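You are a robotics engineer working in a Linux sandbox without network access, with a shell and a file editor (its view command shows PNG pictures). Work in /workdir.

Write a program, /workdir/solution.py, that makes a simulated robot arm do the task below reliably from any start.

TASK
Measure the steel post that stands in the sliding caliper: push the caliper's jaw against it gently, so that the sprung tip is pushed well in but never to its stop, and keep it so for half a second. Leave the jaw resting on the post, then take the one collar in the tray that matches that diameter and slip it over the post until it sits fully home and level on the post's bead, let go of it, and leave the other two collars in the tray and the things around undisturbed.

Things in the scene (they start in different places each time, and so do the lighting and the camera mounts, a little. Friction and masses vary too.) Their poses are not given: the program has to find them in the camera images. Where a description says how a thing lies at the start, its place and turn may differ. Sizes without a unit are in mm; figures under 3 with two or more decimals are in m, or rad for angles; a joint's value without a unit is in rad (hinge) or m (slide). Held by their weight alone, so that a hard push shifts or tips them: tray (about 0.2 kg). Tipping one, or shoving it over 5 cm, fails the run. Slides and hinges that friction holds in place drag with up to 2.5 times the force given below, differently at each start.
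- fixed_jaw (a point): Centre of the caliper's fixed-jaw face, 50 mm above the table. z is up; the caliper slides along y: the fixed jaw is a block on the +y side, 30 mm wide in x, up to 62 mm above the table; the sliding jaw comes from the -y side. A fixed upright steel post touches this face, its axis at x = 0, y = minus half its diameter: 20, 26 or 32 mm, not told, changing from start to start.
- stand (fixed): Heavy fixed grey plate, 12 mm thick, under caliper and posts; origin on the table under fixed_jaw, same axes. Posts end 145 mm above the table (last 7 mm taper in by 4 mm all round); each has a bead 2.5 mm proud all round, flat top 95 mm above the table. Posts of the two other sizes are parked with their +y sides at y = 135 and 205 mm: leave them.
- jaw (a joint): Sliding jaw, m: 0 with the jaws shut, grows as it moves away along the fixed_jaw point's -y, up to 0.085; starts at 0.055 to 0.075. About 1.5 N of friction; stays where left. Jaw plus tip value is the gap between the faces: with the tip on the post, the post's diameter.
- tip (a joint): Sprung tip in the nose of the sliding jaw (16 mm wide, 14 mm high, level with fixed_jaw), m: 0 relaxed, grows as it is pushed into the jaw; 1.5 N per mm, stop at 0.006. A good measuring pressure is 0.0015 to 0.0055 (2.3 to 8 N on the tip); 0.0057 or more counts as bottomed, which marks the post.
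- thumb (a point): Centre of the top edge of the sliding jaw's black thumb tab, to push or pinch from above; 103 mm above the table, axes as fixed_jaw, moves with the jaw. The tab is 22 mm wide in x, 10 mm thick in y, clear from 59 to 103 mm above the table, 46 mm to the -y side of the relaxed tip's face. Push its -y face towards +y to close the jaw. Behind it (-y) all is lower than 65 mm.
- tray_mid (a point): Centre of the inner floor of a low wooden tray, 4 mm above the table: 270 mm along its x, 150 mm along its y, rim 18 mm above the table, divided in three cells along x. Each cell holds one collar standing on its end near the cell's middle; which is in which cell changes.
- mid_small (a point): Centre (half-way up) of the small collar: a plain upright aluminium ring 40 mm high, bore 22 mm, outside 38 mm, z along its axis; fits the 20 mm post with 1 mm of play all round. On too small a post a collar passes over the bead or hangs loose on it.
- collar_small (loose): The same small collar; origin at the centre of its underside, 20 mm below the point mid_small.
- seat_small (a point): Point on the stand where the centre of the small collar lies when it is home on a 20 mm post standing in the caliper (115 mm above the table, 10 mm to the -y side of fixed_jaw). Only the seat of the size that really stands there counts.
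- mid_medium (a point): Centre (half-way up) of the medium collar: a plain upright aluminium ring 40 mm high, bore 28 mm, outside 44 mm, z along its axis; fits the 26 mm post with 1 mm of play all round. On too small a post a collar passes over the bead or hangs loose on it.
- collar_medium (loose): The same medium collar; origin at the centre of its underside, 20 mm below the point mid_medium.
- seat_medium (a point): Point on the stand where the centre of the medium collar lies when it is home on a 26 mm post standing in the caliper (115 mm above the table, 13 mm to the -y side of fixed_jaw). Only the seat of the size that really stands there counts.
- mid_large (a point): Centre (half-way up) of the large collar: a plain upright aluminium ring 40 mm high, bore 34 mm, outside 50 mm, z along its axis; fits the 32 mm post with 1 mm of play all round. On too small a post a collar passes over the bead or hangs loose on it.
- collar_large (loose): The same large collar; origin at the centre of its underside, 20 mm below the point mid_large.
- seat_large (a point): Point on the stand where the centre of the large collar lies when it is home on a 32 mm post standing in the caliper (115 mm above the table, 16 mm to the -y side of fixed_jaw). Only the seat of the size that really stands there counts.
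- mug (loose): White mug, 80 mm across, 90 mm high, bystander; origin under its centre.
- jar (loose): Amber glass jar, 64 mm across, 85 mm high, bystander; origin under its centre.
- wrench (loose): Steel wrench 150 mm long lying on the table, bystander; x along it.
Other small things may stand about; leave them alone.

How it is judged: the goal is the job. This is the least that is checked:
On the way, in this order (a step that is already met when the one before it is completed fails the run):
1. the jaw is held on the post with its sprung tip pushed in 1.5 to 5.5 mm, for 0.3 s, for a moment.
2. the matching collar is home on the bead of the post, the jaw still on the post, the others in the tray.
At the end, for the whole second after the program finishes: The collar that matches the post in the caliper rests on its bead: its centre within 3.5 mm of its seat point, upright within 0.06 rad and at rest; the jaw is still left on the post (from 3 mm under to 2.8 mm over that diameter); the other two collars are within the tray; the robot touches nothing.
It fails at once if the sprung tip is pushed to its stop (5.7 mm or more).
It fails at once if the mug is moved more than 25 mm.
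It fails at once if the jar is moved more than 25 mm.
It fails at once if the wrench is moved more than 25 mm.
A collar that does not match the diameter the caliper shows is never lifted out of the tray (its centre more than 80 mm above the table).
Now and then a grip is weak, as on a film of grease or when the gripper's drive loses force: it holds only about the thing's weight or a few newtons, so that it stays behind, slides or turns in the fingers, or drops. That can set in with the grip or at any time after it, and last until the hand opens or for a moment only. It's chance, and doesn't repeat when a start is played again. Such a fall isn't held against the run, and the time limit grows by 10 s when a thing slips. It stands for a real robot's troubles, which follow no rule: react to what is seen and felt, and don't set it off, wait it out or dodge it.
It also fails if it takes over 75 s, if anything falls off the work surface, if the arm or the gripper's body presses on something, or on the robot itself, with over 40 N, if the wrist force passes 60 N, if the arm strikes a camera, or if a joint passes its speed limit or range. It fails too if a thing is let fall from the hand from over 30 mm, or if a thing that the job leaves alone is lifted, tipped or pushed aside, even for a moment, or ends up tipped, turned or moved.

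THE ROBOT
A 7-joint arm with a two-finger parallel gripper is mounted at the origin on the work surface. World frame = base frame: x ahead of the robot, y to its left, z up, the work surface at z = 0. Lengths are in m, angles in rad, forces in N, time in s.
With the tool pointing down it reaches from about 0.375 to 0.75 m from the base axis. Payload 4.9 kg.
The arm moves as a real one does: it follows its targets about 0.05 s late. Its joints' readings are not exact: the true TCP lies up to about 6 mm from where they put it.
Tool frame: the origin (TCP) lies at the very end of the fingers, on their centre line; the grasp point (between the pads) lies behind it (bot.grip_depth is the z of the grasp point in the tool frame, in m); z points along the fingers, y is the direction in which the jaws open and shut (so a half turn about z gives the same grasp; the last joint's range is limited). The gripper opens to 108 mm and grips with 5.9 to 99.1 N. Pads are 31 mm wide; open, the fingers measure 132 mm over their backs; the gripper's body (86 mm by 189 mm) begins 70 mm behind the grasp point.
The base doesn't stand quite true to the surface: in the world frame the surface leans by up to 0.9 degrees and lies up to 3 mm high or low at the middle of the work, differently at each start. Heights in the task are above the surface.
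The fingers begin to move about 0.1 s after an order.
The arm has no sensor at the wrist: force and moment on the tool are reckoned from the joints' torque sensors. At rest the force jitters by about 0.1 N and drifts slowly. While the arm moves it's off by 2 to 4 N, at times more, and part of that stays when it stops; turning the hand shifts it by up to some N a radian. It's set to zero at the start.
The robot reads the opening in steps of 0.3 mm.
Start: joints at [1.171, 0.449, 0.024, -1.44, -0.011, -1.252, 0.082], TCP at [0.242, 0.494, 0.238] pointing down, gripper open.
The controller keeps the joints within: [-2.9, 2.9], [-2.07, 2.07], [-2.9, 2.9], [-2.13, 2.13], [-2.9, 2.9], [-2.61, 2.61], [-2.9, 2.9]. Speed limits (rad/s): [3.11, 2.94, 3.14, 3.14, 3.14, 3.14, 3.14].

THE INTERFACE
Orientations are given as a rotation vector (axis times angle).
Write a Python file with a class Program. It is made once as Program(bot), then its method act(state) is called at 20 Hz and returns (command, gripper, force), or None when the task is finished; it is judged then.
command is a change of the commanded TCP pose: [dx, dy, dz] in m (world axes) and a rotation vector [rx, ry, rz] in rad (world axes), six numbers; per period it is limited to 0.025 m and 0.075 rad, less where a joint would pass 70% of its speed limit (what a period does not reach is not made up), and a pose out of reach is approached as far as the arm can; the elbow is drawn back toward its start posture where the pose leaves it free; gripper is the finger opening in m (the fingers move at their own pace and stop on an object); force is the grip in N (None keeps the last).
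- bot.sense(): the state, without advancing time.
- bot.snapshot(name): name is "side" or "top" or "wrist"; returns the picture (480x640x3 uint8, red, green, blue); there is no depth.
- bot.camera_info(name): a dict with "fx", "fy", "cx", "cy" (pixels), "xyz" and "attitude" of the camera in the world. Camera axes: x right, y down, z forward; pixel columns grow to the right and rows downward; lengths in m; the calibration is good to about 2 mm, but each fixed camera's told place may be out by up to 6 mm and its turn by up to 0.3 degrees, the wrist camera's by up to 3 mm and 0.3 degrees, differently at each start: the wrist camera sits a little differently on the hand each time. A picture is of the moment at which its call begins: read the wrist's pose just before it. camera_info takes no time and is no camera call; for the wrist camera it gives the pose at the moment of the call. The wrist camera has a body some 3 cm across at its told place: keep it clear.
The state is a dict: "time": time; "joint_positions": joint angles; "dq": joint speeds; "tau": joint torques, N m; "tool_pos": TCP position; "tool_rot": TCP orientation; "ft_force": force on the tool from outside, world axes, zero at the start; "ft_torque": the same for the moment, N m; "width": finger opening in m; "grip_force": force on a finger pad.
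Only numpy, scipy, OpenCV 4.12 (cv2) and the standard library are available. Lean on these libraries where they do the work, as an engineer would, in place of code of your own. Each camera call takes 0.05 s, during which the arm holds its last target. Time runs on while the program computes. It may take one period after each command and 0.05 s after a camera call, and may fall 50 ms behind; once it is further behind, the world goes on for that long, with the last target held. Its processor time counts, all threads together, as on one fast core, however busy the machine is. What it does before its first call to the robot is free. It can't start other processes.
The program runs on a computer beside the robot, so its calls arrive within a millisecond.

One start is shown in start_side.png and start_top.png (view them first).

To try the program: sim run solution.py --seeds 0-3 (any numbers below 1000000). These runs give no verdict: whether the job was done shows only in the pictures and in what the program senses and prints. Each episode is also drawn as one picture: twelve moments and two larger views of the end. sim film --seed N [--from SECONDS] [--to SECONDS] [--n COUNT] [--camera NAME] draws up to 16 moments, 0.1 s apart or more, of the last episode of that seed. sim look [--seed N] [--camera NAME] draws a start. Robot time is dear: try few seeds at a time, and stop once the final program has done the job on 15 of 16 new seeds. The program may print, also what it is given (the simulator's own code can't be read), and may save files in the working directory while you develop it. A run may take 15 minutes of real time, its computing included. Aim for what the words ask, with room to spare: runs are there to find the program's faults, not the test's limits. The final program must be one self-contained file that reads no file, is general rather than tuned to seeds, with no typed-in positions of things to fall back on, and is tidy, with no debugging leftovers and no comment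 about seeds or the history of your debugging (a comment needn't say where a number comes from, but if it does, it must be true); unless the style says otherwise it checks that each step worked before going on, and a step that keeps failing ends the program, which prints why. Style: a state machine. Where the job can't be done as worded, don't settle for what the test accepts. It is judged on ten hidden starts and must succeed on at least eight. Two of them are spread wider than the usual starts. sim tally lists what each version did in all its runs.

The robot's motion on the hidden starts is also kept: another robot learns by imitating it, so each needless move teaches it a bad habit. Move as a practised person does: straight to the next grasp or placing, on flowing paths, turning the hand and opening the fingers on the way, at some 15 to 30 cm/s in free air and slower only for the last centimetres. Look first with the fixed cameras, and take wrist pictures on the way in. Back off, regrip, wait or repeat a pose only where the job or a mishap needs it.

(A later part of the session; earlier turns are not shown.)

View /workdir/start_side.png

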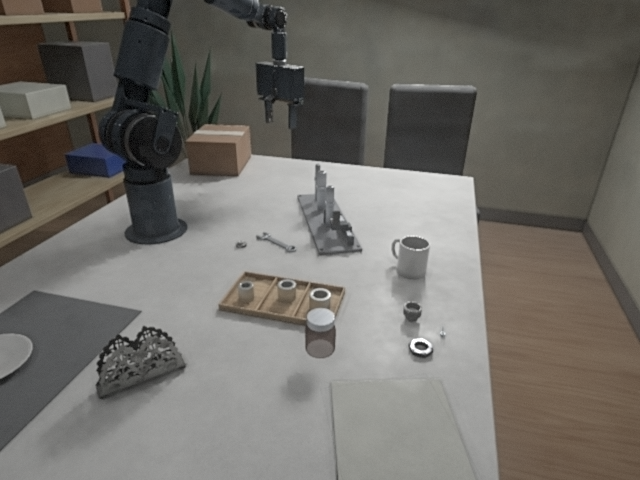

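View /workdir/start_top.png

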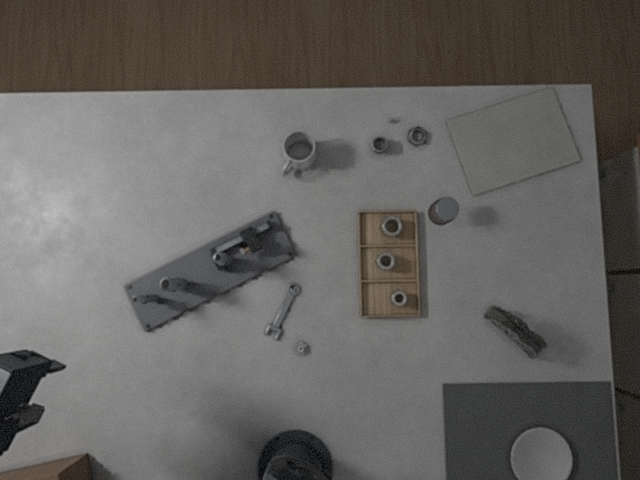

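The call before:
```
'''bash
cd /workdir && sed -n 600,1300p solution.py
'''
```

```text
# ---------------------------------------------------------------- the job

class Program:
    """State machine: each state is a generator that yields once a period and returns the next state.

    survey, reach_tab, close_jaw, press, leave_jaw, reach_collar, grip, carry, insert, release, verify
    are the job; the other states deal with mishaps.
    """

    def __init__(self, bot):
        self.bot = bot
        self.steps = self.run()
        self.tries = {}
        self.state = self.arm = self.path = None
        self.pos = self.attitude = self.home = None     # the wanted pose, and the pose at the start
        self.velocity, self.stretch = np.zeros(3), 0.0
        self.opening, self.force = 0.0, GRIP_FORCE
        self.overhead = self.stand = self.tray = None
        self.post_shots = []
        self.gap = self.diameter = self.post = None     # post is the centre of the post's top
        self.free_stem = self.drag = None               # the stem's length and the push while the tip is free
        self.collar, self.collar_lean = None, 0.0       # centre of the collar's top and its lean, where it is taken
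        self.held, self.tilt, self.fits = None, 0.0, []     # the same in the hand, and the fits they come from
        self.pick_yaw, self.lost_at, self.spots = 0.0, None, []

    def act(self, state):
        self.state = state
        if self.arm is None:
            self.arm = Arm(state)
            self.pos = np.array(state["tool_pos"])
            self.attitude = np.array([bearing(self.arm.rot.apply([1, 0, 0])), 0.0])
            self.home = self.pos, self.attitude
        if next(self.steps, "finished") == "finished":
            return None
        return self.arm.command(state, self.pos, hand_rot(self.attitude)), self.opening, self.force

    def run(self):
        step = self.survey
        try:
            while step:
                print("%.2f" % self.state["time"], step.__name__)  # DBG
                self.tag = step.__name__  # DBG
                step = yield from step()
            print("Done: the collar is home on the %.0f mm post." % (self.diameter * 1e3))
        except Failure as why:
            yield from self.brake()
            print("Stopped in %s: %s." % (step.__name__, why))

    def retry(self, why, limit=3):
        self.tries[why] = self.tries.get(why, 0) + 1
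        if self.tries[why] > limit:
            raise Failure(why)
        print("Trying again: %s." % why)

    # ---- following paths

    def plan(self, legs, attitude=None, turn_span=(0.0, 1.0)):
        end = self.attitude if attitude is None else np.array(attitude)
        self.path = Path(self.pos, legs, (self.attitude, end), turn_span)

    def tick(self, look=False):
        """Follow the path for a period, then take a wrist picture if asked.

        The arm holds its target during a picture, so the steps before and after it are made longer.
        """
        extra = PERIOD / 2 if look else 0.0
        dt, before = PERIOD + self.stretch + extra, self.pos
        self.pos, self.attitude = self.path.advance(dt)
        self.velocity, self.stretch = (self.pos - before) / dt, extra
        yield
        return Shot(self.bot, "wrist") if look else None

    def follow(self, until=lambda: False):
        while not self.path.done() and not until():
            yield from self.tick()

    def look_within(self, distance, goal):
        """Go on until the hand is about this far from goal, and take a wrist picture there."""
        yield from self.follow(lambda: np.linalg.norm(self.pos + 2 * PERIOD * self.velocity - goal) < distance)
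        return (yield from self.tick(look=True))

    def move_and_look(self, legs, attitude=None):
        self.plan(legs, attitude)
        yield from self.follow()
        return (yield from self.tick(look=True))

    def brake(self):
        while (speed := np.linalg.norm(self.velocity)) > 0.08:
            self.velocity = self.velocity * (1 - 0.08 / speed)
            self.pos = self.pos + self.velocity * PERIOD
            yield
        self.velocity = np.zeros(3)

    def wait(self, seconds, until=lambda: False):
        for _ in range(round(seconds / PERIOD)):
            if until():
                return
            yield

    def rise_to(self, height):
        """A first leg straight up, if the hand is lower than height."""
        return [(np.r_[self.pos[:2], height], FREE_SPEED, 0.04)] if self.pos[2] < height - 0.015 else []

    # ---- measuring the post

    def survey(self):
        self.overhead = Shot(self.bot, "top")
        self.stand, self.tray = Stand(self.overhead), Tray(self.overhead)
        print("  stand", self.stand.origin, self.stand.yaw, "tray", self.tray.middle, self.tray.yaw)  # DBG
        yield from ()
        return self.reach_tab

    def behind_tab(self, gap):
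        """Where the shut fingers touch the thumb tab when the caliper shows this gap."""
        return self.stand.world([0, -(gap + TAB_BACK + FINGER), PUSH_HEIGHT])

    def reach_tab(self):
        """Pass over the caliper, fixing the stand's pose on the way, and come down behind the tab."""
        stand, room = self.stand, 0.009
        goal = self.behind_tab(0.070 + room)
        self.plan([(stand.world([-0.02, -0.045, 0.225]), FREE_SPEED, 0.08), (goal + 0.085 * UP, FREE_SPEED, 0.05),
                   (goal + 0.015 * UP, FREE_SPEED, 0), (goal, 0.12, 0)], (stand.hand_yaw, 0), (0.0, 0.65))
        for distance in (0.27, 0.22, 0.18, 0.14, 0.09):
            shot = yield from self.look_within(distance, goal)
            stand.refine(shot)
            self.post_shots.append(shot)
            reading = stand.read_caliper(shot) if stand.fixed() else None
            print("  ", len(stand.sightings), np.round(stand.origin * 1e3, 1), round(stand.yaw, 3), np.round(np.multiply(reading or 0, 1e3), 1))  # DBG
            if reading:
                self.gap, self.free_stem = reading
            goal = self.behind_tab((self.gap or 0.075) + room)
            self.path.aim(goal)
        if self.gap is None:
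            self.retry("the wrist camera does not find the caliper", 1)
            yield from self.brake()
            self.plan(self.rise_to(0.24) + [(stand.world([-0.12, 0.03, 0.24]), FREE_SPEED, 0)])
        yield from self.follow()
        return self.reach_tab if self.gap is None else self.close_jaw

    def gauge(self):
        """Go on for a picture; returns the gap, the stem's length, the push on the tab and the picture."""
        for _ in range(3):
            shot = yield from self.tick(look=True)
            reading = self.stand.read_caliper(shot)
            if reading:
                push = -self.stand.turn.inv().apply(shot.state["ft_force"])[1]
                if self.tag != "close_jaw" and int(shot.state["time"] * 10) % 3 == 0: print("   t %.2f y %.2f gap %.2f stem %.2f F %.2f" % (shot.state["time"], self.stand.local(shot.state["tool_pos"])[1] * 1e3, reading[0] * 1e3, reading[1] * 1e3, push))  # DBG
                return *reading, push, shot
            self.plan([(self.pos, 0.01, 0)])
        raise Failure("the caliper's tip cannot be seen")

    def close_jaw(self):
        """Slide the jaw briskly to just short of the largest post, then creep until the tip gives."""
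        clear = max(DIAMETERS) + 0.002
        stems, drags = [self.free_stem], []
        last = self.behind_tab(min(DIAMETERS) - 0.010)
        self.plan([(self.behind_tab(clear + 0.005), 0.04, 0), (last, 0.011, 0)])
        while np.linalg.norm(self.pos - last) > 1e-4:
            gap, stem, push, _ = yield from self.gauge()
            if gap > clear:
                stems.append(stem)
            if gap > clear or not drags:
                drags.append(push)
            self.free_stem, self.drag = np.median(stems[-5:]), np.median(drags[-5:])
            if gap < clear + 0.002 and (self.free_stem - stem > 0.0008 or push - self.drag > 6.0):
                return self.press
            if self.path.done():
                self.plan([(last, 0.011, 0)])
        raise Failure("the jaw meets no post")

    def press(self):
        """Bring the tip to the middle of its good range, keep it there and read the caliper."""
        along = self.stand.turn.apply([0, 1, 0])
        gaps, since, start = [], None, self.state["time"]
        self.plan([(self.pos + 0.001 * along, 0.01, 0)])
        while since is None or self.state["time"] - since < 0.6:
            gap, stem, push, shot = yield from self.gauge()
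            # The stem's shortening is the measure; the force, less its usual error, is a safeguard.
            tip = max(self.free_stem - stem, (push - self.drag - 3.0) / TIP_STIFFNESS)
            if TIP_GOOD[0] < tip < TIP_GOOD[1]:
                since = since or shot.state["time"]
                gaps.append(gap)
            else:
                since = None
            if abs(TIP_AIM - tip) > 0.0005:
                self.plan([(self.pos + along * np.clip(0.5 * (TIP_AIM - tip), -0.001, 0.001), 0.012, 0)])
            if self.state["time"] - start > 5:
                raise Failure("the tip does not settle at a measuring pressure")
        self.gap = np.median(gaps)
        drift = self.stand.drift(shot)
        reading = self.gap + drift
        print("The caliper shows %.1f mm with the tip %.1f mm in." % (reading * 1e3, tip * 1e3))
        # The size of the post's top confirms the reading, and settles one that falls between two sizes.
        seen = {d: [self.stand.sight_post(shot, d) for shot in self.post_shots[-3:]]
                for d in DIAMETERS if abs(d - reading) < 0.0045}
        scores = {d: np.median([sighting[0] for sighting in seen[d]]) for d in seen}
        print("  raw", self.gap, scores)  # DBG
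        if max(scores.values(), default=0) < 0.3:
            raise Failure("the caliper's reading fits no post that is seen there")
        self.diameter = max(scores, key=scores.get)
        self.post = self.stand.post_top(seen[self.diameter], self.diameter) + drift * along
        print("  post at", self.stand.local(self.post) * 1e3)  # DBG
        self.collar = self.tray.collars[self.diameter]
        return self.leave_jaw

    def leave_jaw(self):
        """Let the spring relax slowly, so that the jaw stays on the post, and set off for the tray."""
        back, start = self.stand.turn.apply([0, -1, 0]), self.pos
        clear = start + 0.018 * back
        self.plan([(start + 0.003 * back, 0.012, 0), (clear, 0.1, 0.012), (clear + 0.06 * UP, FREE_SPEED, 0.04)]
                  + self.legs_to_collar(0.125), (self.tray.yaw, 0), (0.3, 0.72))
        yield from self.follow(lambda: (self.pos - start) @ back > 0.005)
        gap, *_ = yield from self.gauge()
        if gap - self.gap > 0.002:
            self.retry("the jaw does not stay on the post", 2)
            return self.close_jaw
        yield from self.follow(lambda: self.pos[2] > start[2] + 0.04)
        return self.reach_collar

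    # ---- taking the collar

    def open_for_collar(self):
        self.opening = collar_width(self.diameter) + 0.020

    def holding(self):
        return -0.010 < self.state["width"] - collar_width(self.diameter) < 0.004

    def legs_to_collar(self, height):
        goal = self.collar - GRIP_BELOW_TOP * UP
        return [(goal + height * UP, FREE_SPEED, 0.55 * height), (goal + 0.025 * UP, FREE_SPEED, 0), (goal, 0.09, 0)]

    def reach_collar(self):
        """Follow the path that ends at the standing collar, and correct it from wrist pictures."""
        self.open_for_collar()
        seen = False
        for distance in (0.11, 0.075):
            shot = yield from self.look_within(distance, self.collar - GRIP_BELOW_TOP * UP)
            _, top = find_circle(shot, self.collar, collar_radii(self.diameter), 0.008 if seen else 0.024, 0.001)
            top, _, share = fit_collar(shot, top, self.diameter)
            print("  collar", np.round(top * 1e3, 1), np.round((top - self.collar) * 1e3, 1), share)  # DBG
            # A collar of another size would seem some 15 % nearer or further than it can be.
            if share > 0.45 and abs(top[2] - self.collar[2]) < 0.018:
                seen, self.collar = True, top
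                self.path.aim(top - GRIP_BELOW_TOP * UP)
        if not seen:
            self.retry("the collar is not where it was seen")
            return self.search
        self.collar_lean = 0.0
        return self.descend

    def descend(self):
        rest = self.state["ft_force"]
        yield from self.follow(lambda: np.linalg.norm(self.state["ft_force"] - rest) > 12)
        if self.path.done():
            return self.grip
        self.pos, self.velocity = self.state["tool_pos"] + 0.002 * UP, np.zeros(3)
        if self.pos[2] - (self.path.end + self.path.shift)[2] < 0.012:
            return self.grip
        self.retry("the fingers meet something on the way to the collar", 2)
        self.plan([(self.pos + 0.05 * UP, 0.15, 0)])
        yield from self.follow()
        return self.search

    def grip(self):
        self.opening, self.force = 0.0, GRIP_FORCE
        yield from self.wait(1.0, lambda: self.state["grip_force"] > 0.3 * GRIP_FORCE and self.holding())
        print("   w %.1f f %.1f" % (self.state["width"] * 1e3, self.state["grip_force"]))  # DBG
        if abs(self.state["width"] - collar_width(self.diameter)) > 0.0035:
            self.retry("the fingers do not close on the collar")
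            return self.search
        rot = hand_rot(self.attitude)
        self.held = rot.inv().apply(self.collar - self.pos) * [1, 0, 1]
        self.tilt, self.fits = -self.collar_lean - self.attitude[1], []
        self.watch_collar(Shot(self.bot, "wrist"))
        self.collar, self.pick_yaw = self.pos + rot.apply(self.held), self.attitude[0]
        if self.collar_lean:
            self.collar_lean = -self.tilt - self.attitude[1]
        return self.show_post if self.tilt < -BIG_TILT else self.carry

    def watch_collar(self, shot):
        """Update where the collar sits in the hand from a picture; returns whether it has moved there."""
        tcp, hand = shot.state["tool_pos"], Rotation.from_rotvec(shot.state["tool_rot"])
        fits = []
        for drop, turned in ((0, 0), (0.010, 0), (0, 0.3), (0, -0.3), (-0.012, 0)):
            turn = hand * Rotation.from_euler("YX", [self.tilt + turned, np.pi])
            guess = tcp + hand.apply(self.held + [0, 0, drop])
            _, top = find_circle(shot, guess, collar_radii(self.diameter), 0.009, 0.0008, turn)
            fits.append(fit_collar(shot, top, self.diameter, turn, hand.apply([0, 1, 0])))
            if fits[-1][2] > 0.57:
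                break
        top, turn, share = max(fits, key=lambda fit: fit[2])
        axis = hand.inv().apply(turn.apply(-UP))
        held, tilt = hand.inv().apply(top - tcp), np.arctan2(axis[0], axis[2])
        print("  held %.2f" % shot.state["time"], np.round(held * 1e3, 1), round(np.degrees(tilt), 1), round(share, 2), len(fits), shot.state["width"], round(shot.state["grip_force"], 1))  # DBG
        if share < 0.5:
< truncated lines 296-326 >
...028), (seat + 0.054 * UP, 0.06, 0), (seat + 0.041 * UP, 0.022, 0),
                          (seat + 0.006 * UP, 0.06, 0), (seat - OVERSHOOT * UP, 0.011, 0)], attitude, (0.05, 0.33))
        next_look, away = self.state["time"] + 0.1, np.inf

        def look_due():
            """Pictures come at intervals, and at the last moment before the collar hides the post."""
            ahead = level_distance(self.pos + 2 * PERIOD * self.velocity, seat)
            return self.state["time"] >= next_look and not 0.06 < ahead < 0.085 or away > 0.075 and ahead < 0.06

        while away > 0.012:
            yield from self.follow(lambda: look_due() or not self.holding())
            if not self.holding():
                return self.dropped
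            shot = yield from self.tick(look=True)
            away, next_look = level_distance(self.pos, seat), self.state["time"] + 0.25
            if self.watch_collar(shot) or shot.state["grip_force"] < 0.7 * GRIP_FORCE:
                self.force = TIGHT_FORCE
                if level_distance(self.pos, self.collar) < 0.4 * away or self.tilt > BIG_TILT:
                    self.retry("the grip is weak", 4)
                    return self.set_down
            if 0.03 < away < 0.16:
                score, _, pixel = self.stand.sight_post(shot, self.diameter, 0.009)
                print("   sight %d %.2f" % (away * 1e3, score), np.round((shot.on_plane(pixel, self.post) - self.post) * 1e3, 1))  # DBG
                if score > 0.55:
                    self.post = shot.on_plane(pixel, self.post)
            turn = self.placing_attitude() - attitude
            if np.linalg.norm(turn) > BIG_TILT:
                self.retry("the collar has turned in the fingers")
                yield from self.brake()
                return self.show_post
            attitude = attitude + turn * (abs(turn[1]) > 0.02)
            if away < 0.03 and (np.linalg.norm(self.seat(attitude) - seat) > 0.006 or abs(turn[1]) > 0.1):
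                self.retry("the collar has moved in the fingers")
                yield from self.brake()
                return self.carry
            seat = self.seat(attitude)
            self.path.aim(seat - OVERSHOOT * UP, attitude)
        return self.insert

    def insert(self):
        """Go on down the post, giving way to sideways force, until the bead is felt."""
        seat, held = self.path.end + self.path.wanted_shift + OVERSHOOT * UP, self.held
        yield from self.follow(lambda: self.pos[2] < seat[2] + 0.058 or not self.holding())
        free, checks, height = [], [0.034, 0.016], np.inf
        while not self.path.done() and self.holding():
            look = bool(checks) and height < checks[0]
            shot = yield from self.tick(look)
            height = self.state["tool_pos"][2] - seat[2]
            if height > 0.052 or not free:
                free.append(self.state["ft_force"])
            force = self.state["ft_force"] - np.mean(free, axis=0)
            if np.linalg.norm(force) > 8: print("   h %.1f" % (height * 1e3), np.round(force, 1), np.round((self.pos - seat)[:2] * 1e3, 1), self.state["width"], round(self.state["grip_force"], 1))  # DBG
            side = force * [1, 1, 0]
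            if (size := np.linalg.norm(side)) > 3:
                self.path.wanted_shift = self.path.shift + side / size * min((size - 3) * 2e-4, 0.002)
            # A weak grip lets a collar that has caught ride up in the fingers with hardly any force.
            rides_up = (look and checks.pop(0) and self.watch_collar(shot)
                        and hand_rot(self.attitude).apply(self.held - held)[2] > 0.009)
            if rides_up or height > 0.012 and force[2] > 15:
                self.retry("the collar catches on the post")
                self.velocity = np.zeros(3)
                return self.show_post
            if force[2] > (5 if height < 0.007 else 15):
                break
        print("   stop h %.1f" % (height * 1e3))  # DBG
        return self.release

    def let_go(self):
        self.pos = np.r_[self.pos[:2], max(self.pos[2], self.state["tool_pos"][2])]
        self.velocity = np.zeros(3)
        self.open_for_collar()
        yield from self.wait(0.7, lambda: self.state["width"] > self.opening - 0.010)

    def release(self):
        yield from self.let_go()
        return self.verify

    def verify(self):
        """Draw the fingers back, and see that the post's end stands out of the collar as far as it should."""
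        shot = yield from self.move_and_look([(self.pos + hand_rot(self.attitude).apply([0, 0, -0.07]), 0.2, 0)])
        if self.attitude[1] > BIG_TILT:
            shot = yield from self.move_and_look([(self.pos + self.stand.turn.apply([0, -0.03, 0.04]), 0.2, 0)])
        score, _, pixel = self.stand.sight_post(shot, self.diameter, 0.009)
        home = (shot.on_plane(pixel, self.post) if score > 0.45 else self.post) - HOME_BELOW_TOP * UP
        _, top = find_circle(shot, home, collar_radii(self.diameter), 0.008, 0.0007)
        top, _, share = fit_collar(shot, top, self.diameter)
        aside = np.linalg.norm(shot.on_plane(shot.pixel(top), home) - home)
        print("  end", round(score, 2), np.round((top - home) * 1e3, 1), round(aside * 1e3, 1), share)  # DBG
        if share > 0.35 and aside < 0.0035 and abs(top[2] - home[2]) < 0.012:
            return None
        self.retry("the collar is not home on the post", 2)
        return self.search

    # ---- mishaps

    def show_post(self):
        """Bring the collar beside the post and find the post anew, with the hand as it will be for placing."""
        attitude = self.placing_attitude()
        over = self.seat(attitude) + 0.088 * UP
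        ahead, across, _ = about_z(attitude[0]).as_matrix().T
        across = np.copysign(1, across @ (self.pos - over)) * across
        if attitude[1] > BIG_TILT:      # on the robot's side, and far enough back to see over the fingers
            across, over = -np.copysign(1, across @ over) * across, over - 0.09 * ahead
        if self.pos[2] < over[2] - 0.015:
            self.plan([(np.r_[self.pos[:2], over[2]], 0.15, 0)])
            yield from self.follow(lambda: not self.holding())
        sightings = []
        for offset in (0.115, 0.065):
            self.plan([(over + offset * across, FREE_SPEED, 0)], attitude)
            yield from self.follow(lambda: not self.holding())
            if not self.holding():
                return self.dropped
            shot = yield from self.tick(look=True)
            self.watch_collar(shot)
            sightings.append(self.stand.sight_post(shot, self.diameter, 0.009))
        print("  sightings", [s[0] for s in sightings], np.round((self.stand.post_top(sightings, self.diameter) - self.post) * 1e3, 1))  # DBG
        if max(sighting[0] for sighting in sightings) > 0.4:
            self.post = self.stand.post_top(sightings, self.diameter)
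        return self.carry

    def set_down(self):
        """Put the collar back as it was taken, to grip it anew."""
        yield from self.brake()
        attitude = np.array([self.pick_yaw, -self.collar_lean - self.tilt])
        goal = self.collar - hand_rot(attitude).apply(self.held)
        height = max(self.pos[2] - goal[2], 0.0)
        above = [(goal + height * UP, FREE_SPEED, 0.5 * height)] if height > 0.03 else []
        self.plan(above + [(goal + min(0.006, height) * UP, 0.15, 0), (goal - 0.003 * UP, 0.011, 0)],
                  attitude, (0.0, 0.6))
        yield from self.follow(lambda: self.pos[2] < goal[2] + 0.007 or not self.holding())
        rest = self.state["ft_force"][2]
        yield from self.follow(lambda: self.state["ft_force"][2] > rest + 5 or not self.holding())
        if not self.holding():
            return self.dropped
        yield from self.let_go()
        return self.search

    def dropped(self):
        self.retry("the collar has slipped out of the fingers", 4)
        self.open_for_collar()
        yield from self.brake()
        yield from self.wait(0.5)       # for it to come to rest
        return self.release if level_distance(self.pos, self.post) < 0.03 else self.search

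    def search(self):
        """Look under the hand for the collar standing there."""
        self.open_for_collar()
        yield from self.brake()
        self.lost_at = self.pos
        yield from self.wait(0.7, lambda: self.state["width"] > self.opening - 0.004)
        top = self.find_standing(Shot(self.bot, "wrist"), self.pos, 0.12)
        return self.scan if top is None else self.retake(top)

    def scan(self):
        """From the start pose, see where the overhead picture has changed."""
        self.retry("the collar is out of sight")
        self.plan(self.rise_to(0.22) + [(self.home[0], FREE_SPEED, 0)], self.home[1], (0.15, 1.0))
        yield from self.follow()
        spots = np.reshape(changed_spots(self.overhead, Shot(self.bot, "top")), (-1, 3))
        print("  spots", np.round(spots[:, :2] * 1e3).tolist())  # DBG
        radius, hand = np.hypot(*spots[:, :2].T), self.overhead.on_plane(self.overhead.pixel(self.pos), np.zeros(3))
        spots = spots[(radius > REACH[0]) & (radius < REACH[1]) & (level_distance(spots, hand) > 0.16)]
        # The emptied cell and the moved jaw, with its shadow, show as changes too; they count as further off.
        emptied = level_distance(spots, self.tray.collars[self.diameter]) < 0.02
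        jaw = level_distance(spots, self.stand.world([0, -0.08, 0])) < 0.09
        order = np.argsort(level_distance(spots, self.lost_at) + 0.2 * emptied + 0.25 * jaw + 0.012 * np.arange(len(spots)))
        self.spots = list(spots[order[:4]])
        return self.inspect

    def inspect(self):
        """Look closely at the next of the changed places."""
        if not self.spots:
            raise Failure("the collar is lost")
        spot = np.r_[self.spots.pop(0)[:2], self.stand.origin[2]]
        yaw = bearing(spot)
        side = np.sign(about_z(-yaw).apply(self.pos - spot)[1])
        shots = []
        for offset in (0.05, -0.02):
            view = spot + about_z(yaw).apply([-0.05, side * offset, 0.175])
            shots.append((yield from self.move_and_look([(view, FREE_SPEED, 0)], (yaw, 0))))
        for shot in shots:
            if (top := self.find_standing(shot, spot, 0.07)) is not None:
                return self.retake(top)
        score, centre, axis = find_fallen_collar(shots, spot, self.diameter)
        print("  fallen", score, np.round(centre * 1e3, 1), np.round(axis, 2))  # DBG
        return self.take_fallen(centre, axis) if score > 0.3 and self.apart_from_others(centre) else self.inspect

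    def apart_from_others(self, point):
        return all(level_distance(point, top) > 0.03 for d, top in self.tray.collars.items() if d != self.diameter)

    def find_standing(self, shot, place, reach):
        """Top centre of the collar if a wrist picture shows it standing near place, else None."""
        centre = np.r_[place[:2], self.stand.origin[2] + TRAY_FLOOR + COLLAR_HEIGHT]
        score, point = circle_map(shot, centre, collar_radii(self.diameter), reach, 0.0012)
        for _ in range(3):
            best, cell = peak(score)
            cv2.circle(score, np.round(cell).astype(int).tolist(), 15, -1.0, -1)
            top, _, share = fit_collar(shot, point(cell), self.diameter)
            print("  standing?", round(best, 2), np.round(top * 1e3), share)  # DBG
            if (best > 0.35 and share > 0.55 and abs(top[2] - centre[2]) < 0.018 and np.hypot(*top[:2]) < REACH[1]
                    and self.apart_from_others(top)):
                return top
        return None

    def roomiest(self, grasps):
        """The (position, attitude, ...) that leaves the hand the most room and needs the least turning."""
        grey = cv2.GaussianBlur(self.overhead.log.mean(2), (0, 0), 1.2)
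        detail = cv2.dilate(np.abs(cv2.Laplacian(grey, -1, ksize=3)), np.ones((5, 5))) > 0.2
        shape, ranked = hand_points(self.opening), []
        for grasp in grasps:
            pos, attitude = grasp[:2]
            points, wrist = pos + hand_rot(attitude).apply(shape), pos + hand_rot(attitude).apply([0, 0, -0.33])
            known = np.maximum(self.stand.height_at(points), self.tray.height_at(points, self.diameter))
            heights = points[:, 2] - self.stand.origin[2]
            clash = max((known - heights).max(), 0)
            # Whatever else shows on the table may be as tall as the mug.
            u, v = np.clip(self.overhead.pixel(points[(known == 0) & (heights < 0.095)]), 0, (639, 479)).astype(int).T
            cost = 300 * clash + 0.05 * detail[v, u].sum() + 0.4 * abs(attitude[0] - self.attitude[0])
            if len(grasps) < 3: print("   grasp", np.round(attitude, 2), round(clash * 1e3), detail[v, u].sum(), round(np.hypot(*wrist[:2]), 2))  # DBG
            if clash < 0.015 and abs(attitude[0] - bearing(pos)) < 2.6 and REACH[0] < np.hypot(*wrist[:2]) < REACH[1]:
                ranked.append((cost, grasp))
        if not ranked:
            raise Failure("there is no room to take the collar where it has fallen")
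        return min(ranked, key=lambda entry: entry[0])[1]

    def retake(self, top):
        """Plan the way to a collar that stands upright; returns the state that follows it."""
        self.collar, self.collar_lean = top, 0.0
        goal = top - GRIP_BELOW_TOP * UP
        height = self.pos[2] - goal[2]
        if level_distance(goal, self.pos) < 0.007 and height < 0.06:
            self.plan([(goal + 0.6 * height * UP, 0.1, 0.01), (goal, 0.08, 0)], (self.attitude[0], 0))
            return self.descend
        _, attitude = self.roomiest([(goal, (self.attitude[0] + turn, 0)) for turn in np.radians(range(-90, 91, 15))])
        height = max(height, 0.075)
        self.plan(self.rise_to(goal[2] + height) + self.legs_to_collar(height), attitude, (0.0, 0.5))
        return self.reach_collar

    def take_fallen(self, centre, axis):
        """Plan to take a lying collar with the hand leaning towards the end that will be its top."""
        grasps = []
        for up in (axis, -axis):
            lean = np.arccos(up[2])
            if lean < 1.75:
                attitude = np.array([near_angle(bearing(up), bearing(centre)), -min(lean, PICK_LEAN)])
                grasps.append((centre + hand_rot(attitude).apply([0, 0, 0.005]), attitude, up, lean))
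        goal, attitude, up, self.collar_lean = self.roomiest(grasps)
        self.collar = centre + COLLAR_HEIGHT / 2 * up
        self.plan([(np.r_[goal[:2], self.pos[2]], FREE_SPEED, 0)], attitude)
        return self.lower_on_fallen

    def lower_on_fallen(self):
        yield from self.follow()
        rot = hand_rot(self.attitude)
        goal = self.collar + COLLAR_HEIGHT / 2 * hand_rot((self.attitude[0], -self.collar_lean)).apply(UP)
        goal += rot.apply([0, 0, 0.005])
        self.plan([(goal + 0.05 * UP, FREE_SPEED, 0), (goal + 0.01 * UP, 0.06, 0), (goal, 0.015, 0)])
        return self.descend
```

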